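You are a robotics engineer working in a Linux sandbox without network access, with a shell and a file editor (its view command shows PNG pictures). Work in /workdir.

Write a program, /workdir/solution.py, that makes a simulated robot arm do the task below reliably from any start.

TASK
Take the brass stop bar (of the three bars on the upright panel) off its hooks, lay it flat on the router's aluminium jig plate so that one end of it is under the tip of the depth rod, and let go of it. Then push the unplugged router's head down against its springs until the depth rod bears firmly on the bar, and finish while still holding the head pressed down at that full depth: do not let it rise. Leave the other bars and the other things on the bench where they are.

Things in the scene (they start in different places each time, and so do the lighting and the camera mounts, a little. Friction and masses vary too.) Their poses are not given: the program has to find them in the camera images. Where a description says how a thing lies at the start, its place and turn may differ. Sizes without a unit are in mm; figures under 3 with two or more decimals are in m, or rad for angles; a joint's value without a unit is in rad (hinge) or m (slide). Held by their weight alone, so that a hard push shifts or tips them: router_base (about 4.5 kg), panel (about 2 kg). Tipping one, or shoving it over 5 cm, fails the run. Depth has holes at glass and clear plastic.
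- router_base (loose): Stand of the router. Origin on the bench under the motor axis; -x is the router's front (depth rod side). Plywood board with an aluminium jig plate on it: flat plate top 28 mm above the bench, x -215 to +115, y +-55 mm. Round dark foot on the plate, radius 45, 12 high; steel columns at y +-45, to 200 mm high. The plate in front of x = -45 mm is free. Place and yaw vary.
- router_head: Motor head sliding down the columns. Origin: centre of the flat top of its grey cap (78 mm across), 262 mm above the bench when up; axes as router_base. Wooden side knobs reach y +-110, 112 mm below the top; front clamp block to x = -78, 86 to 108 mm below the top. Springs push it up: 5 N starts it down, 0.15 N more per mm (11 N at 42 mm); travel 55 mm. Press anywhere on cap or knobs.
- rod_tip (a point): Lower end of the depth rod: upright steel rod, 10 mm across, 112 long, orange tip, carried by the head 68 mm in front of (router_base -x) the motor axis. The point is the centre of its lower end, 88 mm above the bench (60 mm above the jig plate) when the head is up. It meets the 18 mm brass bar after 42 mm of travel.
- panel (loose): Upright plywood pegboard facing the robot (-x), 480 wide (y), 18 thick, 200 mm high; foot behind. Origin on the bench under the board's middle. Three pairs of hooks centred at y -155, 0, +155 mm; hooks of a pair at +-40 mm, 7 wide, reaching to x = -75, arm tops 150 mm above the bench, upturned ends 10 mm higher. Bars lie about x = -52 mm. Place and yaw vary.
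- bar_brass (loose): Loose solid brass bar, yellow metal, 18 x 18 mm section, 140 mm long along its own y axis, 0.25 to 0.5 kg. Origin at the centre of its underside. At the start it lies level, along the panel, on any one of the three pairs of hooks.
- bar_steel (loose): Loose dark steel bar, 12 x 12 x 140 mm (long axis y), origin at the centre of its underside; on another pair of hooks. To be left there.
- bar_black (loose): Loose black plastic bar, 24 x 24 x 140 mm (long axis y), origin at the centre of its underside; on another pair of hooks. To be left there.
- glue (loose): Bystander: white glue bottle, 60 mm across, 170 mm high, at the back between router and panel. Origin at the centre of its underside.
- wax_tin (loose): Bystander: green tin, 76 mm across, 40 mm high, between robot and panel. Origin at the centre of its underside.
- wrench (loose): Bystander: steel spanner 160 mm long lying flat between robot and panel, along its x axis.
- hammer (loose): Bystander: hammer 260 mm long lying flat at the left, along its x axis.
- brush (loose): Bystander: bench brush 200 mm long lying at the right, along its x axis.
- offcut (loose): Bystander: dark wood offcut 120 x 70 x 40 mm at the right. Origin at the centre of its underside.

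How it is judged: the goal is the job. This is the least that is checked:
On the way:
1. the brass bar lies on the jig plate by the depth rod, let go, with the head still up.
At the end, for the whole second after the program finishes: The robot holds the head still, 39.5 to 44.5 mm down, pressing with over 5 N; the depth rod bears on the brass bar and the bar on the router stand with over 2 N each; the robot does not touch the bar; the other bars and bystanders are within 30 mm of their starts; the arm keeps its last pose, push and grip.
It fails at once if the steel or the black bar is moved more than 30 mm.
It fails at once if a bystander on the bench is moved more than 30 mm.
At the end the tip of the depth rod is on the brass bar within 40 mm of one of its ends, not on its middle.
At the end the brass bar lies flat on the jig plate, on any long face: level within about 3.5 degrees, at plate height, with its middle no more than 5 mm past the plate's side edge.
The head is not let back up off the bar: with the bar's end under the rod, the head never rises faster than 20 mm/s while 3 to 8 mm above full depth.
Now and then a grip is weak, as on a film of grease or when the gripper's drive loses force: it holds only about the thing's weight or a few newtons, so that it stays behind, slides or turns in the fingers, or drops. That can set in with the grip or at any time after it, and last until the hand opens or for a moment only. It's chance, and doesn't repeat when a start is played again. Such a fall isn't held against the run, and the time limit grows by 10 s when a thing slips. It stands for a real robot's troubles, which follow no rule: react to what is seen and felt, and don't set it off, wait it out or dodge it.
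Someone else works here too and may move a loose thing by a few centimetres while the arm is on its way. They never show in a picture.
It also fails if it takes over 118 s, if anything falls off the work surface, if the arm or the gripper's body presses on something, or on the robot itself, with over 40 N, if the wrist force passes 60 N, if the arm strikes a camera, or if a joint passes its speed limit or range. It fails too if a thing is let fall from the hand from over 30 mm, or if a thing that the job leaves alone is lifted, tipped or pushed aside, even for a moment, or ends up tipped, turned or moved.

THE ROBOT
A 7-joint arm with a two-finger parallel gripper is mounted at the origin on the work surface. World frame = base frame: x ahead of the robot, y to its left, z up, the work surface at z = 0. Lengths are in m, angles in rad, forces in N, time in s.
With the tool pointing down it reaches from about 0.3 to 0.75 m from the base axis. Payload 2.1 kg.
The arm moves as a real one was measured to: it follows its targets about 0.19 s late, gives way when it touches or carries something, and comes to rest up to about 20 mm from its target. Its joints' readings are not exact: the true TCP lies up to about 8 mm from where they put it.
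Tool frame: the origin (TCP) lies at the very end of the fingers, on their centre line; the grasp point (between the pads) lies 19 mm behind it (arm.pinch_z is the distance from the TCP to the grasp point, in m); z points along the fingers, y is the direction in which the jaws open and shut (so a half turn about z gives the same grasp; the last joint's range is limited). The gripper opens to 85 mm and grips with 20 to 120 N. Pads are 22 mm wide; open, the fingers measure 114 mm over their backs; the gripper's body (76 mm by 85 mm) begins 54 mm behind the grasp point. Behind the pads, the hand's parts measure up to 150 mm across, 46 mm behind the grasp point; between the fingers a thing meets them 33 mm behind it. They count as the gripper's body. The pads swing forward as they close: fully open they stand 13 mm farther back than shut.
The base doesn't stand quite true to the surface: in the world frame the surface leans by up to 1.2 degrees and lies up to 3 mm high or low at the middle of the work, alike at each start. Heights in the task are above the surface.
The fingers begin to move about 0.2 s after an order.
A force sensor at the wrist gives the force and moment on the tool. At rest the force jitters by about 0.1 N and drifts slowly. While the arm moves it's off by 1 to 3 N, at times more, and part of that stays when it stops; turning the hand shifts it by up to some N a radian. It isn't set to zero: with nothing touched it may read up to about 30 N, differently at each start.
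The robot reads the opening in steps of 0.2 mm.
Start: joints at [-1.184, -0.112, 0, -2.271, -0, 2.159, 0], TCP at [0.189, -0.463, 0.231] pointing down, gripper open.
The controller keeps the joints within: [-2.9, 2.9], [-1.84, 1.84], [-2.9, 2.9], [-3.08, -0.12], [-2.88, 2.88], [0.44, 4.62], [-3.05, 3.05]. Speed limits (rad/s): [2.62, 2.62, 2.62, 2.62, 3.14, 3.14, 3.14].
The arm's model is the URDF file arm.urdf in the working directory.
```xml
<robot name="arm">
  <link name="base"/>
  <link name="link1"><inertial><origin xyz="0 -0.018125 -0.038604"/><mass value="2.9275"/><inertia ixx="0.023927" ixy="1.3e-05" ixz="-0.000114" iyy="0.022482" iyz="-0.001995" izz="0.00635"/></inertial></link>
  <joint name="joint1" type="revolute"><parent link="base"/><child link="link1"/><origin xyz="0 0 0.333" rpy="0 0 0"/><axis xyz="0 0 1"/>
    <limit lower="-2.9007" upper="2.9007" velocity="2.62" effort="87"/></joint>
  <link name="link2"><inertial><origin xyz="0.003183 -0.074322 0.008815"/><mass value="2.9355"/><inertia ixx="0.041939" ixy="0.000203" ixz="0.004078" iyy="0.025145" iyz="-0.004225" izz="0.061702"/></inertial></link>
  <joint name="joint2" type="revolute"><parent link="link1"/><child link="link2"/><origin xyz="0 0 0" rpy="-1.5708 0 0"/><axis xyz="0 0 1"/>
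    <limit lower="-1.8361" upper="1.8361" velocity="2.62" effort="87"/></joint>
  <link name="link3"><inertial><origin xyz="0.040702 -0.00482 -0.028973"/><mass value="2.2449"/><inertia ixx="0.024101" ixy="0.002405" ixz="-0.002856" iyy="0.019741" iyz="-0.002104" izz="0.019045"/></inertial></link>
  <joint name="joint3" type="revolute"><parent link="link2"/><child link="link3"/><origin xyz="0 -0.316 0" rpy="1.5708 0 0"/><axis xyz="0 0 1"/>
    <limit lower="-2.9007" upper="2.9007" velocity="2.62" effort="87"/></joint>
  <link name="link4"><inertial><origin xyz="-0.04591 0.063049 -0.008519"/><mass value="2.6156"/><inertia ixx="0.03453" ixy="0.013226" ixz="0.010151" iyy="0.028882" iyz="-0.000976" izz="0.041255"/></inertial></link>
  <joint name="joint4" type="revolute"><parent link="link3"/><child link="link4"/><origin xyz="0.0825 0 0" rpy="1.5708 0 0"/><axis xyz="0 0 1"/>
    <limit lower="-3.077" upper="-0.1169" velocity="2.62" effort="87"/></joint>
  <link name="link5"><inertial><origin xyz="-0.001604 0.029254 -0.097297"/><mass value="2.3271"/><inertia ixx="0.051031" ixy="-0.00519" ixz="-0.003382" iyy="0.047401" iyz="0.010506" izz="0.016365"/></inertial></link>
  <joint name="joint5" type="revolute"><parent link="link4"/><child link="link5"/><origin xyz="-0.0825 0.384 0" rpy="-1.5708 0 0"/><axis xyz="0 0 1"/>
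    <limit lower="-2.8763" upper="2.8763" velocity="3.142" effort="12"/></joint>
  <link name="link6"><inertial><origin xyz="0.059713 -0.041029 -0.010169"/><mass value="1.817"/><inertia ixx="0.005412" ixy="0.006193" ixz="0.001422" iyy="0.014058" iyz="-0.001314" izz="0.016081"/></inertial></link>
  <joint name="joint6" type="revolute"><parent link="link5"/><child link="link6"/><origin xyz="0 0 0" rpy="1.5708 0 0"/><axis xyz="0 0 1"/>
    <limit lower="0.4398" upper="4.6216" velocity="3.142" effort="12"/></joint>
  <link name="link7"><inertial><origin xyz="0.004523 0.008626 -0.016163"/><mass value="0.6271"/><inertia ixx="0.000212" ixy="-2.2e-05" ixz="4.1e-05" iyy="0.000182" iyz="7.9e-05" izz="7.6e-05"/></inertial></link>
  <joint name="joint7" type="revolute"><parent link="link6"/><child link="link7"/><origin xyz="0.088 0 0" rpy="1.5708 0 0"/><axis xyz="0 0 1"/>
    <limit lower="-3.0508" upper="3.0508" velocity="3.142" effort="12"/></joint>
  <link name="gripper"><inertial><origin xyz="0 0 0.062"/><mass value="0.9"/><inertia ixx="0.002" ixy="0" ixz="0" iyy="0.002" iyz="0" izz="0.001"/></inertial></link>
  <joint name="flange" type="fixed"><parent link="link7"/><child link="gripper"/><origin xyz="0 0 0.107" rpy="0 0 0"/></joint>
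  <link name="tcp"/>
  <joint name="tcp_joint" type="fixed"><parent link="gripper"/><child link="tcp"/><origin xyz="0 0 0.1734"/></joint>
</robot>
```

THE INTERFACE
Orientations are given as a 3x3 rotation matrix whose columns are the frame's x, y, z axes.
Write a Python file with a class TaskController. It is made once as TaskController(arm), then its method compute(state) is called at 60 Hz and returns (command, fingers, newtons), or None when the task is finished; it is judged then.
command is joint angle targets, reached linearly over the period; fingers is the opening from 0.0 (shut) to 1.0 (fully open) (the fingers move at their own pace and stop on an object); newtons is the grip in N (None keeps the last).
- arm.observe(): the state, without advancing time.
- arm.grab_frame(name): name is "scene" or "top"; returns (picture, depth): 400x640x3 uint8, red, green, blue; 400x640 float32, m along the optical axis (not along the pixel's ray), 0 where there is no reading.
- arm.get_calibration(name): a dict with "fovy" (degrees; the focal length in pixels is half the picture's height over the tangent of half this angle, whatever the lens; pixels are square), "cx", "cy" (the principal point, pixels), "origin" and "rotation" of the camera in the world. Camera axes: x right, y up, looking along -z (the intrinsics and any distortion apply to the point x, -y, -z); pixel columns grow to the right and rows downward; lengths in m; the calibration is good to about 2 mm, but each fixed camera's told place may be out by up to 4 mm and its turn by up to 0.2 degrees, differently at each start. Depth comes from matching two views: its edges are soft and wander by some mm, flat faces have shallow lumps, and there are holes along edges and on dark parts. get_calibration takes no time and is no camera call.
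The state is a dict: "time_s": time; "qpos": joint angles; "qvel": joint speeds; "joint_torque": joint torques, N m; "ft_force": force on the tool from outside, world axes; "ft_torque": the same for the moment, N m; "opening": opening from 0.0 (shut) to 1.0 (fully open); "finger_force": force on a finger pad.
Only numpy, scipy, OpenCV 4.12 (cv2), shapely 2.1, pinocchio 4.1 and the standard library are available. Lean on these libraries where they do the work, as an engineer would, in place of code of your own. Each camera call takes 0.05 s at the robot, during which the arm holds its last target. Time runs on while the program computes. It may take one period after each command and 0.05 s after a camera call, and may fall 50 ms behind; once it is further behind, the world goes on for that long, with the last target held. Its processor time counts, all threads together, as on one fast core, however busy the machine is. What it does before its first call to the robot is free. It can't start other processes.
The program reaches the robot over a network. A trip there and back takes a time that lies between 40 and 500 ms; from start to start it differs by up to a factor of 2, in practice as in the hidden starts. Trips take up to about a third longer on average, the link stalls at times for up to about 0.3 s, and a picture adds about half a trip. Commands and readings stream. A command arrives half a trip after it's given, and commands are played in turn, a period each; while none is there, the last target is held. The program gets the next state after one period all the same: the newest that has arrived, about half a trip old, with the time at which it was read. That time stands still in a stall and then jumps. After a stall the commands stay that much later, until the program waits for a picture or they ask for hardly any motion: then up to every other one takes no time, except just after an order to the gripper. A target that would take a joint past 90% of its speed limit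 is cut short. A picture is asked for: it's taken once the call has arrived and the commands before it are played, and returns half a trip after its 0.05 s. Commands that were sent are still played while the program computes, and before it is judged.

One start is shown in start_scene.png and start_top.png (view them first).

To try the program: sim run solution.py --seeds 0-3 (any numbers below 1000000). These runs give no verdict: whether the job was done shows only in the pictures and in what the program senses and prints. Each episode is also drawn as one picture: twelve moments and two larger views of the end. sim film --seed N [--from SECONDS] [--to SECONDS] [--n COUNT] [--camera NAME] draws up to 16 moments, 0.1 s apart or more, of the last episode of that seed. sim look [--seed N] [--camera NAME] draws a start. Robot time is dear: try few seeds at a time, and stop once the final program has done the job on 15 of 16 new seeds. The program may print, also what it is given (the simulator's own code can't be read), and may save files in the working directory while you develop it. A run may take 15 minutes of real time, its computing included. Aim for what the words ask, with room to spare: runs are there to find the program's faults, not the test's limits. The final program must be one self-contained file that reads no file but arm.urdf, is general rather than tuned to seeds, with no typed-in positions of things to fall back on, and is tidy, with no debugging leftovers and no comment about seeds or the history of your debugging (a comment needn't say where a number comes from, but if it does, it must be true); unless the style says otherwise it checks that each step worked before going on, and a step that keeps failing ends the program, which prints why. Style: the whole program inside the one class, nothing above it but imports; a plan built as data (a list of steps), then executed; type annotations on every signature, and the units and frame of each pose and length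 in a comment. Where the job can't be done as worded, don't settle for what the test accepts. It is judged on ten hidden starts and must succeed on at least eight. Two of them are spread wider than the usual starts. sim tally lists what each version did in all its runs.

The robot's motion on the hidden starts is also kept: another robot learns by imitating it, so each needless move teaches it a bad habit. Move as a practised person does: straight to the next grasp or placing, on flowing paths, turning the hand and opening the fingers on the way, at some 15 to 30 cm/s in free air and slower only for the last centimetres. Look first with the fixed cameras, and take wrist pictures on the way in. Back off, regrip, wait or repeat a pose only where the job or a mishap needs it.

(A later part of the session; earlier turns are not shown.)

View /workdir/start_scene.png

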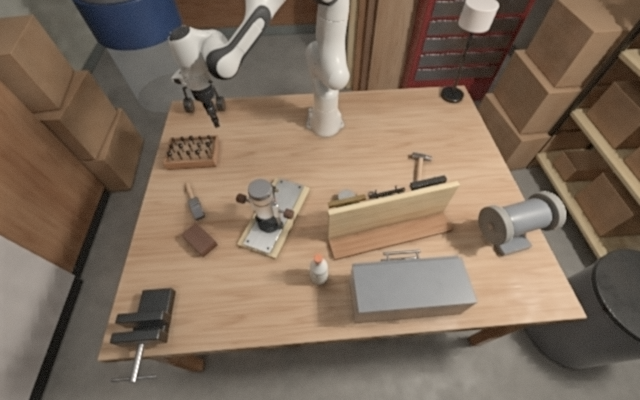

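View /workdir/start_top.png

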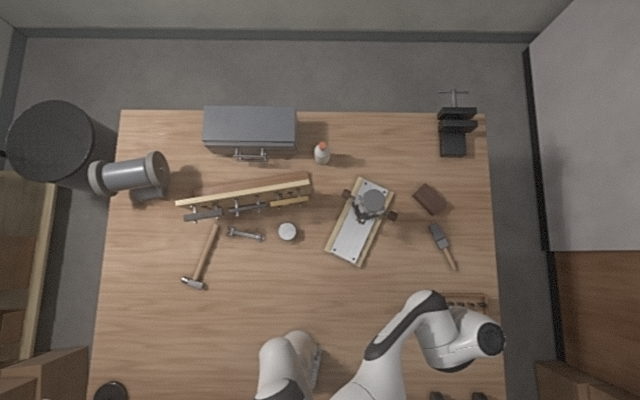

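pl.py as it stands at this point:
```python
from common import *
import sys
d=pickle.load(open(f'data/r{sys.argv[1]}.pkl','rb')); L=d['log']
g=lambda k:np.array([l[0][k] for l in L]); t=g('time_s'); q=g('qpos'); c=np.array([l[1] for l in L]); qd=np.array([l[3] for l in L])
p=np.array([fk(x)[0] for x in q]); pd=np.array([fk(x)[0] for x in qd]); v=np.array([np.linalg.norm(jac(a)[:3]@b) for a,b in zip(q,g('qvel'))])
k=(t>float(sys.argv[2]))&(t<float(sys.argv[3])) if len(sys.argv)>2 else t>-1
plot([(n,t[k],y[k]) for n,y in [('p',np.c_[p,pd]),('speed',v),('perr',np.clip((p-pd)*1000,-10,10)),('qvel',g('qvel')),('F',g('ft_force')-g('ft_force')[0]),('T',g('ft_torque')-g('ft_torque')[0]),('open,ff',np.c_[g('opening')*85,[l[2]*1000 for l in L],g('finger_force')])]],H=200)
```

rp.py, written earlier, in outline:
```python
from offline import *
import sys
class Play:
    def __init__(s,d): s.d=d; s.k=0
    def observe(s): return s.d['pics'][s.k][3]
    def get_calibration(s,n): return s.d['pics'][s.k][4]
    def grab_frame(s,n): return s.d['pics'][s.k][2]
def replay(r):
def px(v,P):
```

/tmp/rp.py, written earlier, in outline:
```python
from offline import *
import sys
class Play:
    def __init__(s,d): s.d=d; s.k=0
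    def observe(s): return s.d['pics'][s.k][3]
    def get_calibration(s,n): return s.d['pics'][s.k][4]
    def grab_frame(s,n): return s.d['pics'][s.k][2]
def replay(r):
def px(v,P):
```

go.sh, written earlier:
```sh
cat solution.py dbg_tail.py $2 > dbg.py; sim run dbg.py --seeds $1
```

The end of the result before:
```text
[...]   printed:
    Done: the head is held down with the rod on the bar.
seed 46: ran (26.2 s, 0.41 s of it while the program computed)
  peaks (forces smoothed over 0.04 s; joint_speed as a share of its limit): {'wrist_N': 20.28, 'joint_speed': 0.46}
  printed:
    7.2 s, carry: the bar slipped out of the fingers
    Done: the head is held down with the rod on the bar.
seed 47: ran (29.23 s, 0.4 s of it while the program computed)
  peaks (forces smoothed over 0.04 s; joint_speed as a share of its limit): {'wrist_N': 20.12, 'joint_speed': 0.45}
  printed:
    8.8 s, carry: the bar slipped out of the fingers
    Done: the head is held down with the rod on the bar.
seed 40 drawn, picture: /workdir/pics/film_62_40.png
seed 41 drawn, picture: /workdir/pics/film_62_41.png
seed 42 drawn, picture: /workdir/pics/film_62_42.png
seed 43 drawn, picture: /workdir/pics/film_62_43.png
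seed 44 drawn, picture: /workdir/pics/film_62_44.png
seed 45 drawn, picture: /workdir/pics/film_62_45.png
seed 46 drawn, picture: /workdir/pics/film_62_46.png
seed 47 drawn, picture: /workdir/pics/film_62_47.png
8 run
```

```bash
cd /workdir && sim film --seed 42 --from 6.4 --to 9.4 --n 16 --camera top; sim film --seed 46 --from 5.2 --to 8.2 --n 16 --camera scene;  sim film --seed 47 --from 6.4 --to 9.4 --n 16 --camera scene
```

View /workdir/pics/film_62_42.png

```text
picture: /workdir/pics/part_2_42.png
picture: /workdir/pics/part_3_46.png
picture: /workdir/pics/part_4_47.png
```

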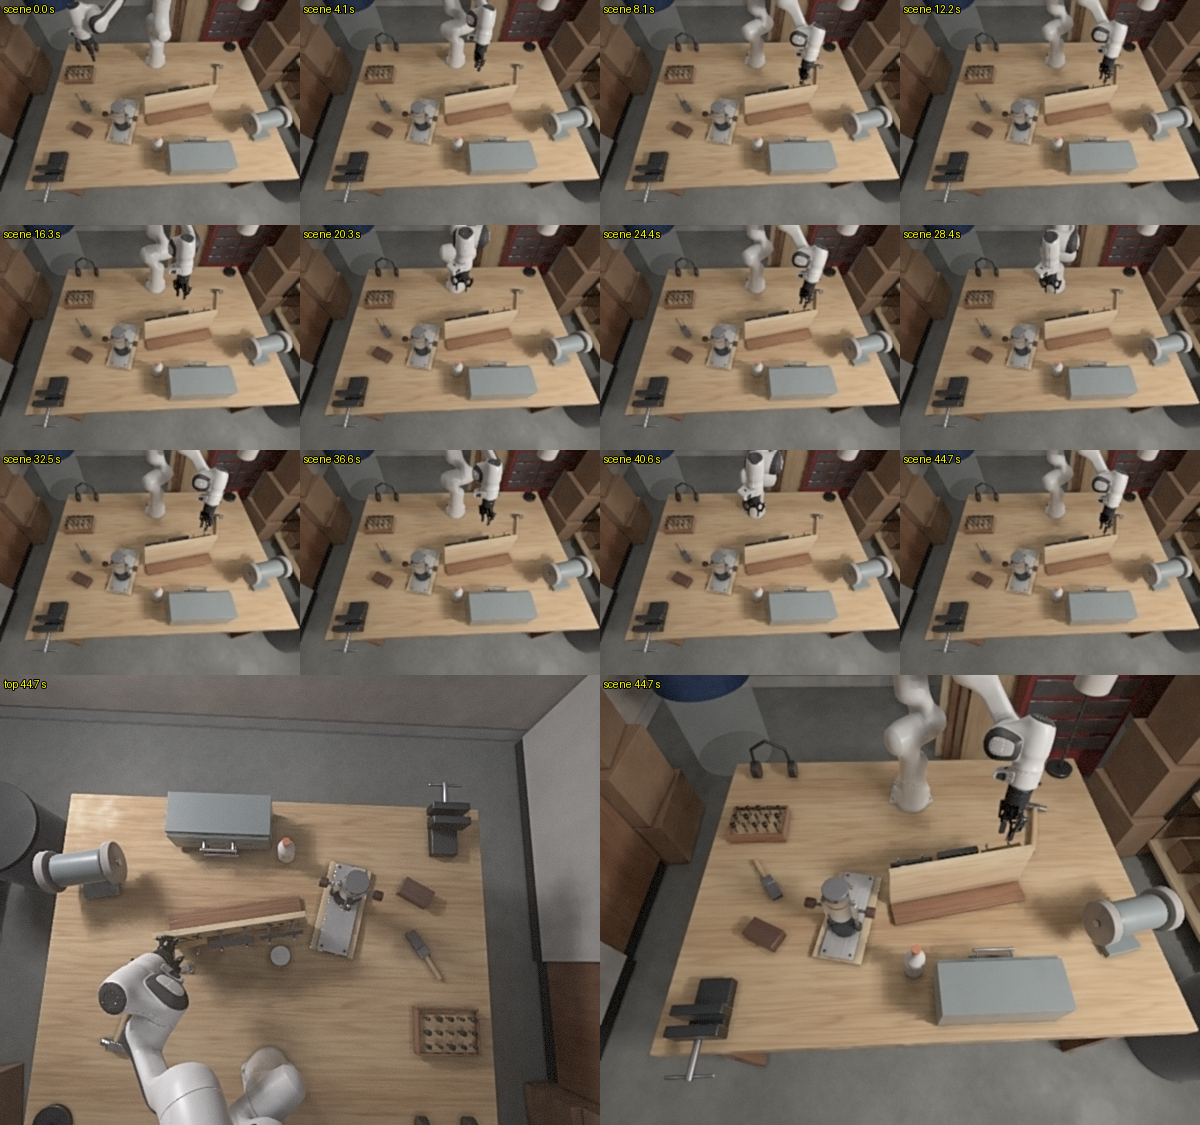

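View /workdir/pics/part_2_42.png

View /workdir/pics/part_4_47.png

```bash
cd /workdir && sim film --seed 42 --from 19 --to 23 --n 4 --camera top; sim film --seed 42 --from 19 --to 23 --n 4 --camera scene
```

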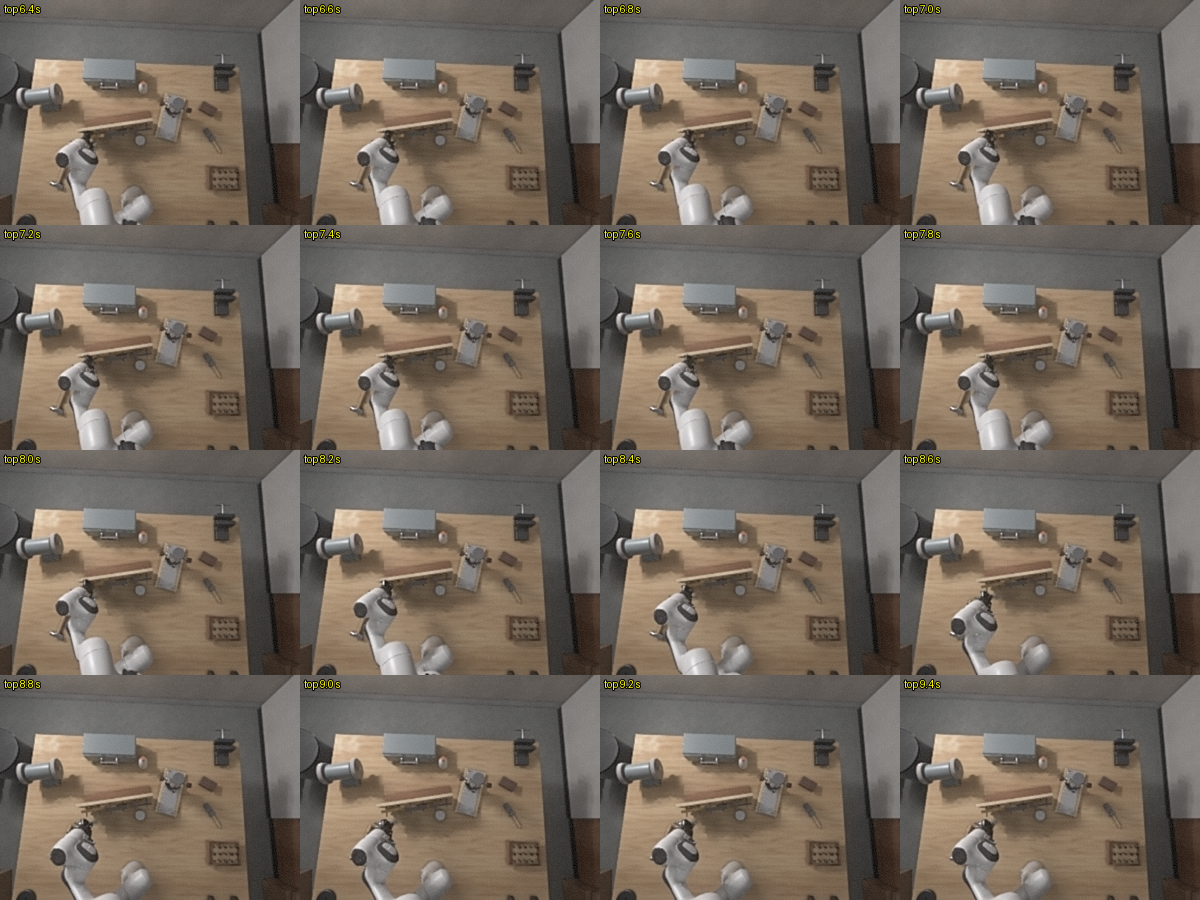

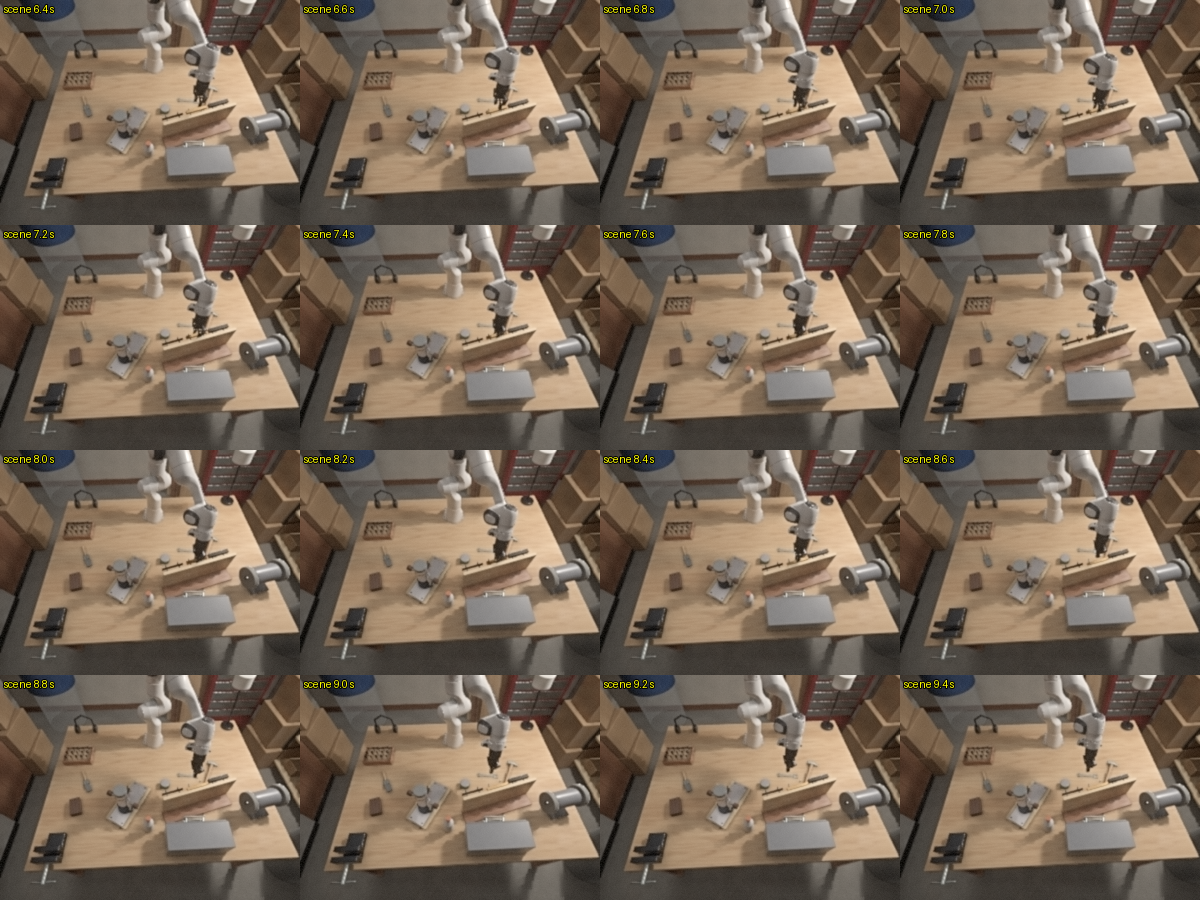

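```text
picture: /workdir/pics/part_5_42.png
picture: /workdir/pics/part_6_42.png
```

View /workdir/pics/part_5_42.png

```bash
cd /workdir && sh go.sh 42,46,47 2>&1 | grep -v "let go\|go to cap: $" | cut -c 1-190
```

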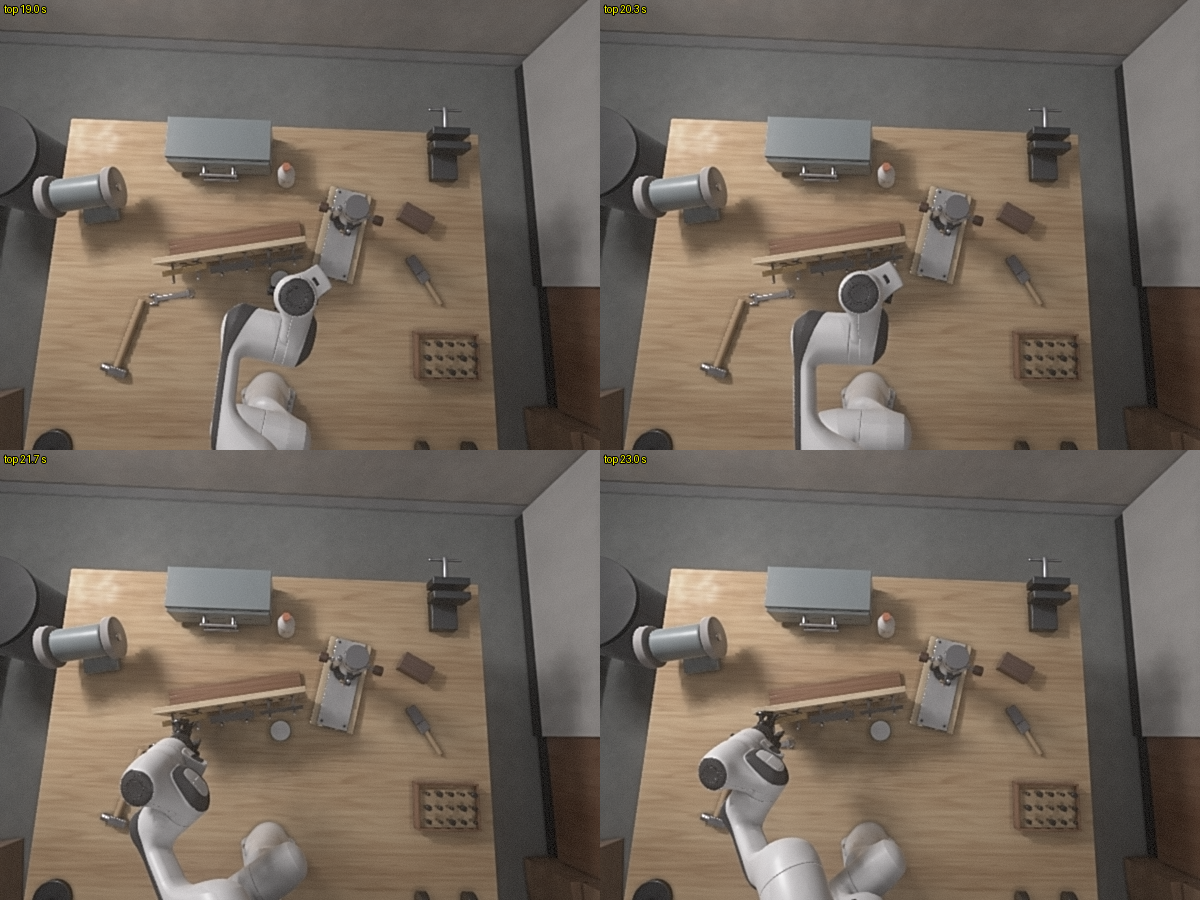

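```text
seed 42: ran (22.25 s, 0.36 s of it while the program computed)
  peaks (forces smoothed over 0.04 s; joint_speed as a share of its limit): {'wrist_N': 20.27, 'joint_speed': 0.44}
  printed:
    1.0 survey: R[616.6 -260.7 0.0 | [  0.    0.  -12.6]] P[478.4 125.6 0.0 | [ 0.  -0.  10.5]] B[405.0 267.3 159.0 | [  0.   -0.  101.1]]
       rest err [ 0.4 -0.3 -0.6] hand [ 2.1 -2.4  0.5]
        seen [-48.2 150.8 159.0 | [  0.    0.  -90.5]]
    5.3 reach: bar on panel [-45.9 152.2 159.0 | [  0.    0.  -89.6]]
    7.2 grasp: err [ 0.3 -0.3  0.7] w 18.3 ff 69 hold [1.3 0.0 -5.2 | [-180.    -7.8    0. ]] dF [-0.2 -0.4 -1.3]
       rest err [-0.4 -0.8 -1.6] hand [ 2.8 -0.2  0.6]
        in hand pitch 0.00 fwd 0.0 left 2.5
    11.7 carry: w 16.1 hold [1.3 -2.5 -5.2 | [-180.    -7.8    0. ]] dF [ 0.   0.  -3.7]
    13.9 lay: dF [-0.7  0.5  0.6] bar [-118.7 0.3 35.1 | [-0.1 -0.  -0.2]]
       rest err [ 1.   0.4 -0.7] hand [3.9 1.6 1.4]
        router moved [1.7 -0.1 0.0 | [ 0.   0.  -0.1]]
        seen [-122.8 1.5 37.0 | [ 0.   0.  -0.1]]
    20.6 press: tool [-0.9 -0.3 42.2 | [ 0.2 -0.   0.1]] dF [-0.5 -0.1 20.3]
    Done: the head is held down with the rod on the bar.
    saved 47
seed 46: ran (19.83 s, 0.34 s of it while the program computed)
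  peaks (forces smoothed over 0.04 s; joint_speed as a share of its limit): {'wrist_N': 20.49, 'joint_speed': 0.46}
  printed:
    0.8 survey: R[604.1 -339.1 0.0 | [  0.    0.  -15.1]] P[522.5 83.4 0.0 | [ 0.   0.  -2.2]] B[475.2 79.2 159.0 | [  0.    0.  -92.4]]
       rest err [ 0.3 -0.3 -0.5] hand [0.2 1.1 0.1]
        seen [-50.4 -4.9 159.0 | [ 0.  -0.  89.1]]
    4.4 reach: bar on panel [-47.6 -6.4 159.0 | [  0.    0.  -90.3]]
    6.1 grasp: err [ 0.2 -0.5  0.5] w 18.5 ff 69 hold [1.4 0.0 -5.5 | [-180.    -7.7    0. ]] dF [-0.2  0.3 -1.2]
       rest err [-0.7 -0.7 -2.1] hand [-0.   2.9 -1.3]
        in hand pitch -0.04 fwd 0.0 left 2.0
    10.0 carry: w 18.5 hold [1.4 -2.0 -5.5 | [-180.    -7.7    0. ]] dF [ 0.   0.  -3.7]
    12.1 lay: dF [-2.3  0.5  3.3] bar [-122.7 0.2 36.9 | [-0.   0.2 -0.2]]
       rest err [ 1.1  0.3 -0.7] hand [ 0.5  3.1 -2.6]
        seen [-122.5 1.9 37.0 | [ 0.  -0.   0.5]]
    18.3 press: tool [-1.3 -0.3 41.8 | [0.2 0.1 0. ]] dF [ 0.5 -0.2 20.4]
    Done: the head is held down with the rod on the bar.
    saved 45
seed 47: ran (21.61 s, 0.29 s of it while the program computed)
  peaks (forces smoothed over 0.04 s; joint_speed as a share of its limit): {'wrist_N': 20.08, 'joint_speed': 0.44}
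  printed:
    1.2 survey: R[633.6 -230.3 0.0 | [  0.    0.  -31.1]] P[605.9 241.0 0.0 | [ 0.  -0.  14.7]] B[558.8 234.6 159.0 | [  0.   -0.  104.3]]
       rest err [ 0.1 -0.3 -0.1] hand [-2.  -2.2  0.6]
        seen [-50.9 6.6 159.0 | [  0.    0.  -89.3]]
    5.6 reach: bar on panel [-47.0 4.3 159.0 | [  0.    0.  -90.3]]
    7.5 grasp: err [ 0.2 -0.4  0.9] w 18.5 ff 69 hold [1.3 0.0 -5.0 | [-180.    -7.7    0. ]] dF [-0.2 -0.3 -2.2]
       rest err [ 1.6 -0.7  2. ] hand [-1.3 -0.9 -0.6]
        in hand pitch -0.04 fwd 0.0 left 0.5
    10.9 carry: w 18.5 hold [1.3 -0.5 -5.0 | [-180.    -7.7    0. ]] dF [ 0.   0.  -3.7]
        router moved [-2.9 0.1 0.0 | [ 0.  -0.   0.1]]
    13.2 lay: dF [-3.9  1.   3.6] bar [-117.5 0.2 35.0 | [ 0.1  0.1 -0.1]]
       rest err [ 0.9 -0.4 -0.6] hand [-0.8  0.8 -1.5]
        router moved [1.8 0.0 0.0 | [ 0.   0.  -0.3]]
        seen [-118.1 0.6 37.0 | [ 0.  -0.   1.1]]
    19.9 press: tool [-0.7 0.3 42.8 | [-0.  -0.1  0. ]] dF [ 0.2  0.7 20.1]
    Done: the head is held down with the rod on the bar.
    saved 46
seed 42 drawn, picture: /workdir/pics/film_65_42.png
seed 46 drawn, picture: /workdir/pics/film_65_46.png
seed 47 drawn, picture: /workdir/pics/film_65_47.png
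3 run
```

```bash
cd /workdir && sim tally | tail -30; sim --help | head -30; python pl.py 47 6.4 11.7
```

View /workdir/v.png

```text
versions 1-2: 8 runs
version 3, ident.py: 1 runs, on seeds 3; peak wrist force 9 N, highest fall 0 mm, largest shift of a thing to be left alone 1 mm
version 4, dbg.py: 1 runs, on seeds 3; peak wrist force 21 N, highest fall 0 mm, largest shift of a thing to be left alone 1 mm
version 5, dbg.py: 3 runs, on seeds 0-2; peak wrist force 22 N, highest fall 1 mm, largest shift of a thing to be left alone 4 mm
version 6, dbg.py: 6 runs, on seeds 2,4-8; peak wrist force 22 N, highest fall 2 mm, largest shift of a thing to be left alone 2 mm
version 7, dbg.py: 6 runs, on seeds 9-14; peak wrist force 21 N, highest fall 2 mm, largest shift of a thing to be left alone 1 mm
version 8, dbg.py: 6 runs, on seeds 15-20; peak wrist force 21 N, highest fall 174 mm, largest shift of a thing to be left alone 387 mm
version 9, dbg.py: 6 runs, on seeds 15-20; peak wrist force 21 N, highest fall 109 mm, largest shift of a thing to be left alone 280 mm
version 10, dbg.py: 8 runs, on seeds 21-28; peak wrist force 21 N, highest fall 2 mm, largest shift of a thing to be left alone 0 mm
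version 11, dbg.py: 6 runs, on seeds 29-34; peak wrist force 22 N, highest fall 167 mm, largest shift of a thing to be left alone 5 mm
version 12, dbg.py: 3 runs, on seeds 35-37; peak wrist force 21 N, highest fall 3 mm, largest shift of a thing to be left alone 0 mm
version 13, solution.py as it stands: 8 runs, on seeds 40-47; peak wrist force 21 N, highest fall 1 mm, largest shift of a thing to be left alone 1 mm
version 14, dbg.py: 3 runs, on seeds 42,46-47; peak wrist force 20 N, highest fall 1 mm, largest shift of a thing to be left alone 0 mm
usage: sim [-h] {run,look,film,tally} ...

positional arguments:
  {run,look,film,tally}

options:
  -h, --help            show this help message and exit
```

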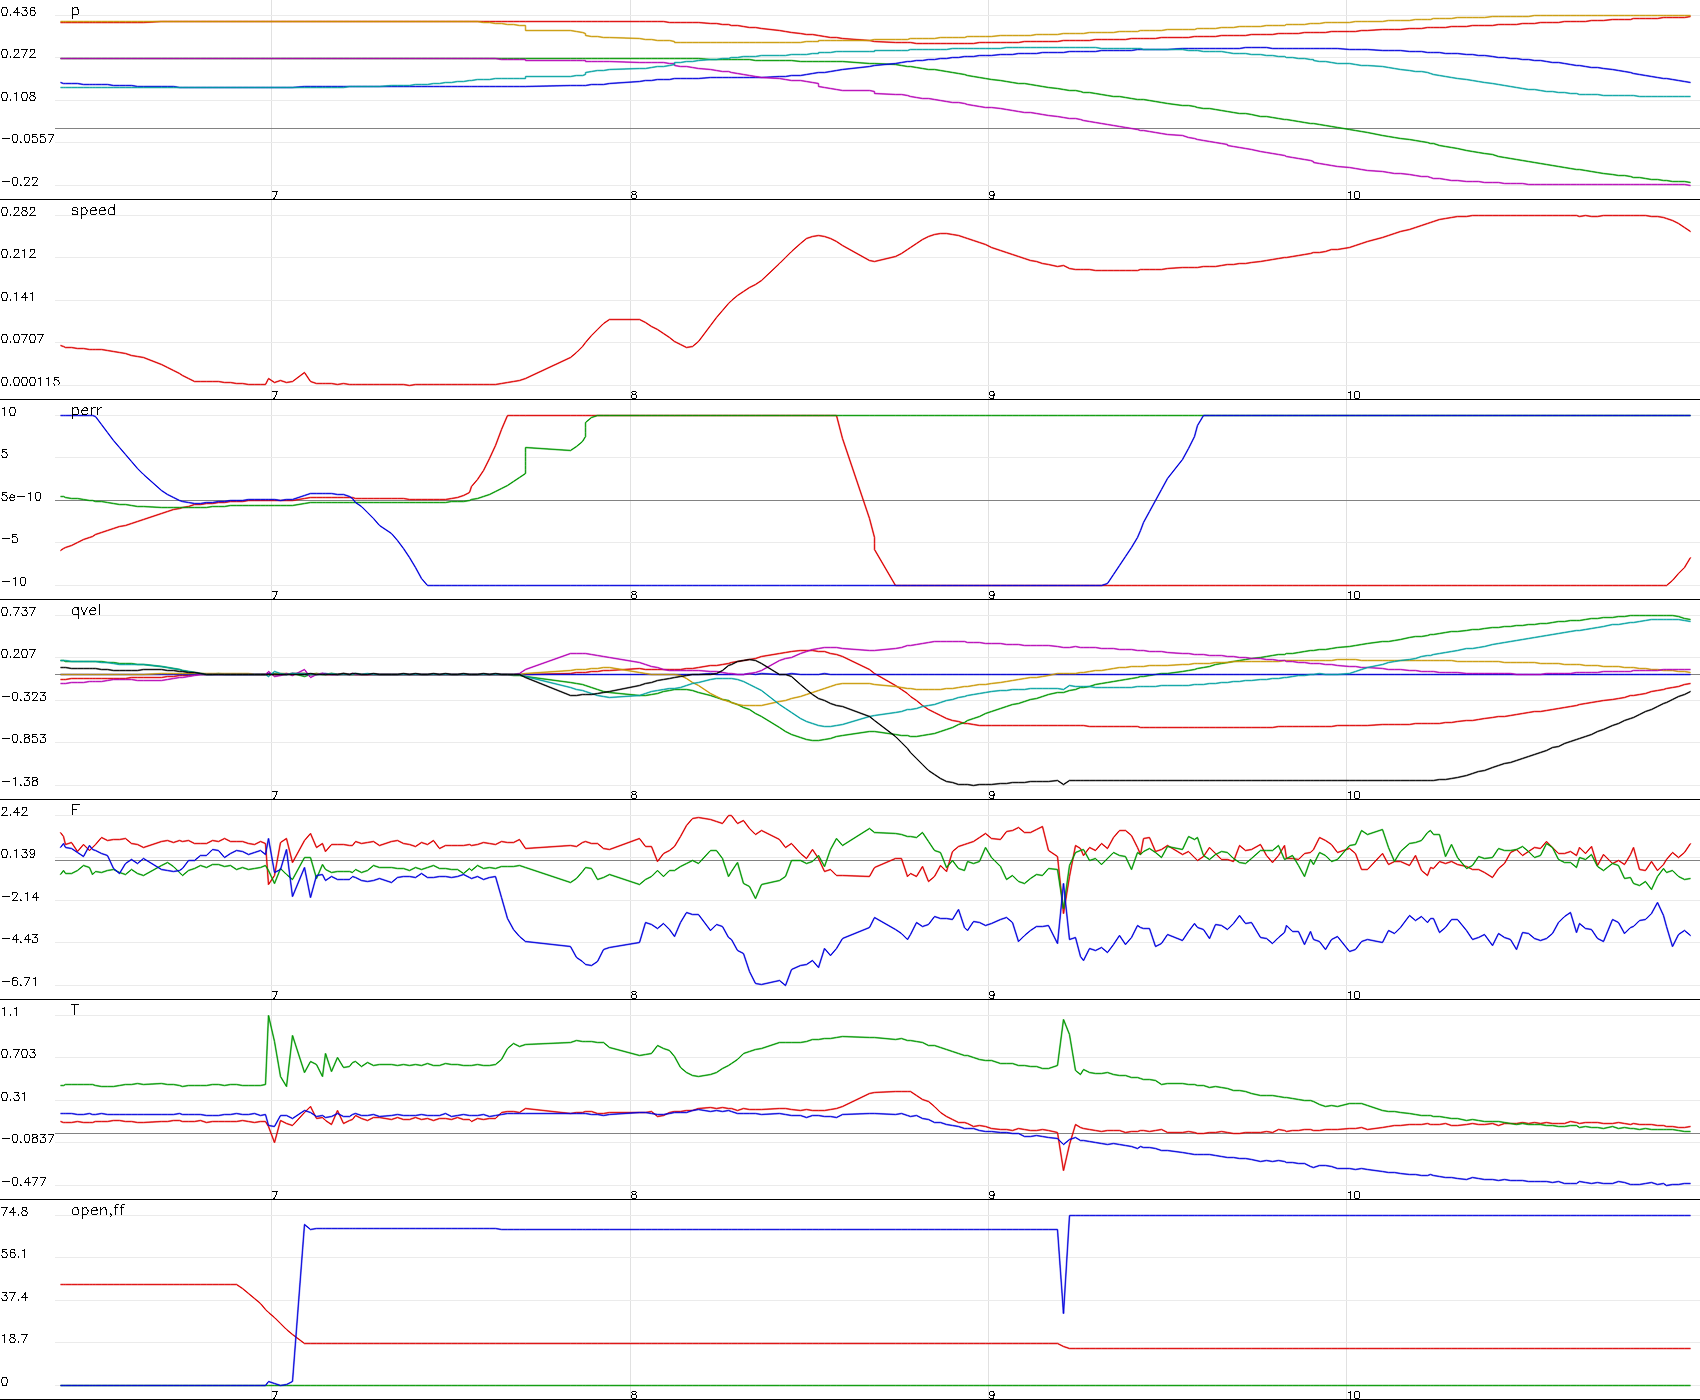

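```bash
cd /workdir && cat > inj3.py <<'E'

Dbg=TaskController
class TaskController(Dbg):
    def __init__(s,arm):
        super().__init__(arm); s.n=0
    def compute(s,st):
        r=super().compute(st)
        if r is None: return r
        if s.cur=='carry' or s.n: s.n+=1
        if 3<s.n<28: return r[0],.27,r[2]
        return r
E
sh go.sh 42 inj3.py 2>&1 | grep -v "let go\|go to cap: $" | cut -c 1-190
cat > z3.py <<'E'
from rp import *
ims=[]
for r in sys.argv[1:]:
    for k,n,c,v,d in replay(r):
        if k==1: c.bar=c._find_bar(v); B=c.bar
        i=d['pics'][k][1]; st=d['log'][min(max(i-1,0),len(d['log'])-1)][5]
        if k>=1 and k<7:
            b=c._find_bar(v)
            near=v.standing.copy(); near[near]=c._bar_distance(v.points[near])<.008
            print(r,k,n,st,f(None if b is None else c.panel.actInv(b)),near.sum(),np.percentile(v.yellow[near],[25,50,75,90])*100 if near.any() else '')
            ims.append(zoom(v,np.zeros((0,3)),B.translation,25,35,8))
ims+= [ims[0]*0]*(-len(ims)%3)
cv2.imwrite('v.png',np.vstack([np.hstack(ims[i:i+3]) for i in range(0,len(ims),3)]))
E
python z3.py 48
```

View /workdir/v.png

```text
seed 42: ran (30.56 s, 0.48 s of it while the program computed)
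  peaks (forces smoothed over 0.04 s; joint_speed as a share of its limit): {'wrist_N': 20.21, 'joint_speed': 0.44}
  printed:
    1.0 survey: R[616.6 -260.7 0.0 | [  0.    0.  -12.6]] P[478.4 125.6 0.0 | [ 0.  -0.  10.5]] B[405.0 267.3 159.0 | [  0.   -0.  101.1]]
       rest err [ 0.4 -0.3 -0.6] hand [ 2.9 -2.   0.7]
        seen [-48.8 151.7 159.0 | [  0.    0.  -90.2]]
    5.3 reach: bar on panel [-46.6 152.3 159.0 | [  0.    0.  -89.2]]
    7.2 grasp: err [ 0.3 -0.3  0.8] w 18.3 ff 69 hold [1.2 0.0 -5.2 | [-180.    -7.8    0. ]] dF [ 0.5 -0.2 -1.5]
    8.8 carry: w 0.0 hold [1.2 0.0 -5.2 | [-180.    -7.8    0. ]] dF [-1.6  1.  -0.1]
    8.8 s, carry: the bar slipped out of the fingers
    10.9 survey: R[616.8 -260.8 0.0 | [  0.    0.  -12.5]] P[478.4 125.1 0.0 | [ 0.  -0.  10.3]] B[410.4 268.5 159.0 | [  0.   -0.  103.2]]
       rest err [-0.2 -0.7 -0.7] hand [ 2.9 -2.5 -0.1]
        seen [-40.7 150.4 159.0 | [  0.    0.  -89.7]]
    13.6 reach: bar on panel [-40.7 152.1 159.0 | [  0.    0.  -87.3]]
    15.4 grasp: err [ 0.3 -0.5  0.6] w 18.3 ff 69 hold [1.4 0.0 -5.3 | [-180.    -7.8    0. ]] dF [ 0.1 -0.1 -2.4]
       rest err [-0.7 -0.3 -1.8] hand [ 2.5 -1.  -0.1]
        in hand pitch -0.04 fwd 0.0 left 3.0
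    19.8 carry: w 18.3 hold [1.4 -3.0 -5.3 | [-180.    -7.8    0. ]] dF [ 0.   0.  -3.7]
        router moved [-2.0 0.0 0.0 | [ 0. -0.  0.]]
    22.1 lay: dF [-0.7  0.6  0.9] bar [-117.9 0.3 34.4 | [-0.   0.1 -0.1]]
       rest err [ 1.   0.5 -0.7] hand [4.  1.8 1.2]
        router moved [1.8 0.2 0.0 | [ 0.   0.  -0.2]]
        seen [-136.0 1.6 37.0 | [ 0.  -0.   2.5]]
    28.9 press: tool [-0.8 -0.2 42.3 | [ 0.2 -0.   0.1]] dF [-0.3 -0.1 20.2]
    Done: the head is held down with the rod on the bar.
    saved 48
seed 42 drawn, picture: /workdir/pics/film_66_42.png
1 run
48 1 top reach   -46.3   152.7  159.0  90.61 139 [134.4 138.1 140.8 142.2]
48 2 scene reach   -48.8   151.7  159.0 -90.18 164 [125.1 133.4 139.8 142.6]
48 3 scene survey   -40.8   149.1  159.0 -88.67 95 [122.  127.5 131.1 132.9]
48 4 top survey   -41.3   153.2  159.0  92.95 148 [130.  134.2 137.6 139.5]
48 5 scene reach   -40.7   150.4  159.0 -89.71 111 [121.7 127.7 131.4 133.1]
48 6 scene carry None 12 [81.8 83.  85.2 85.5]
```

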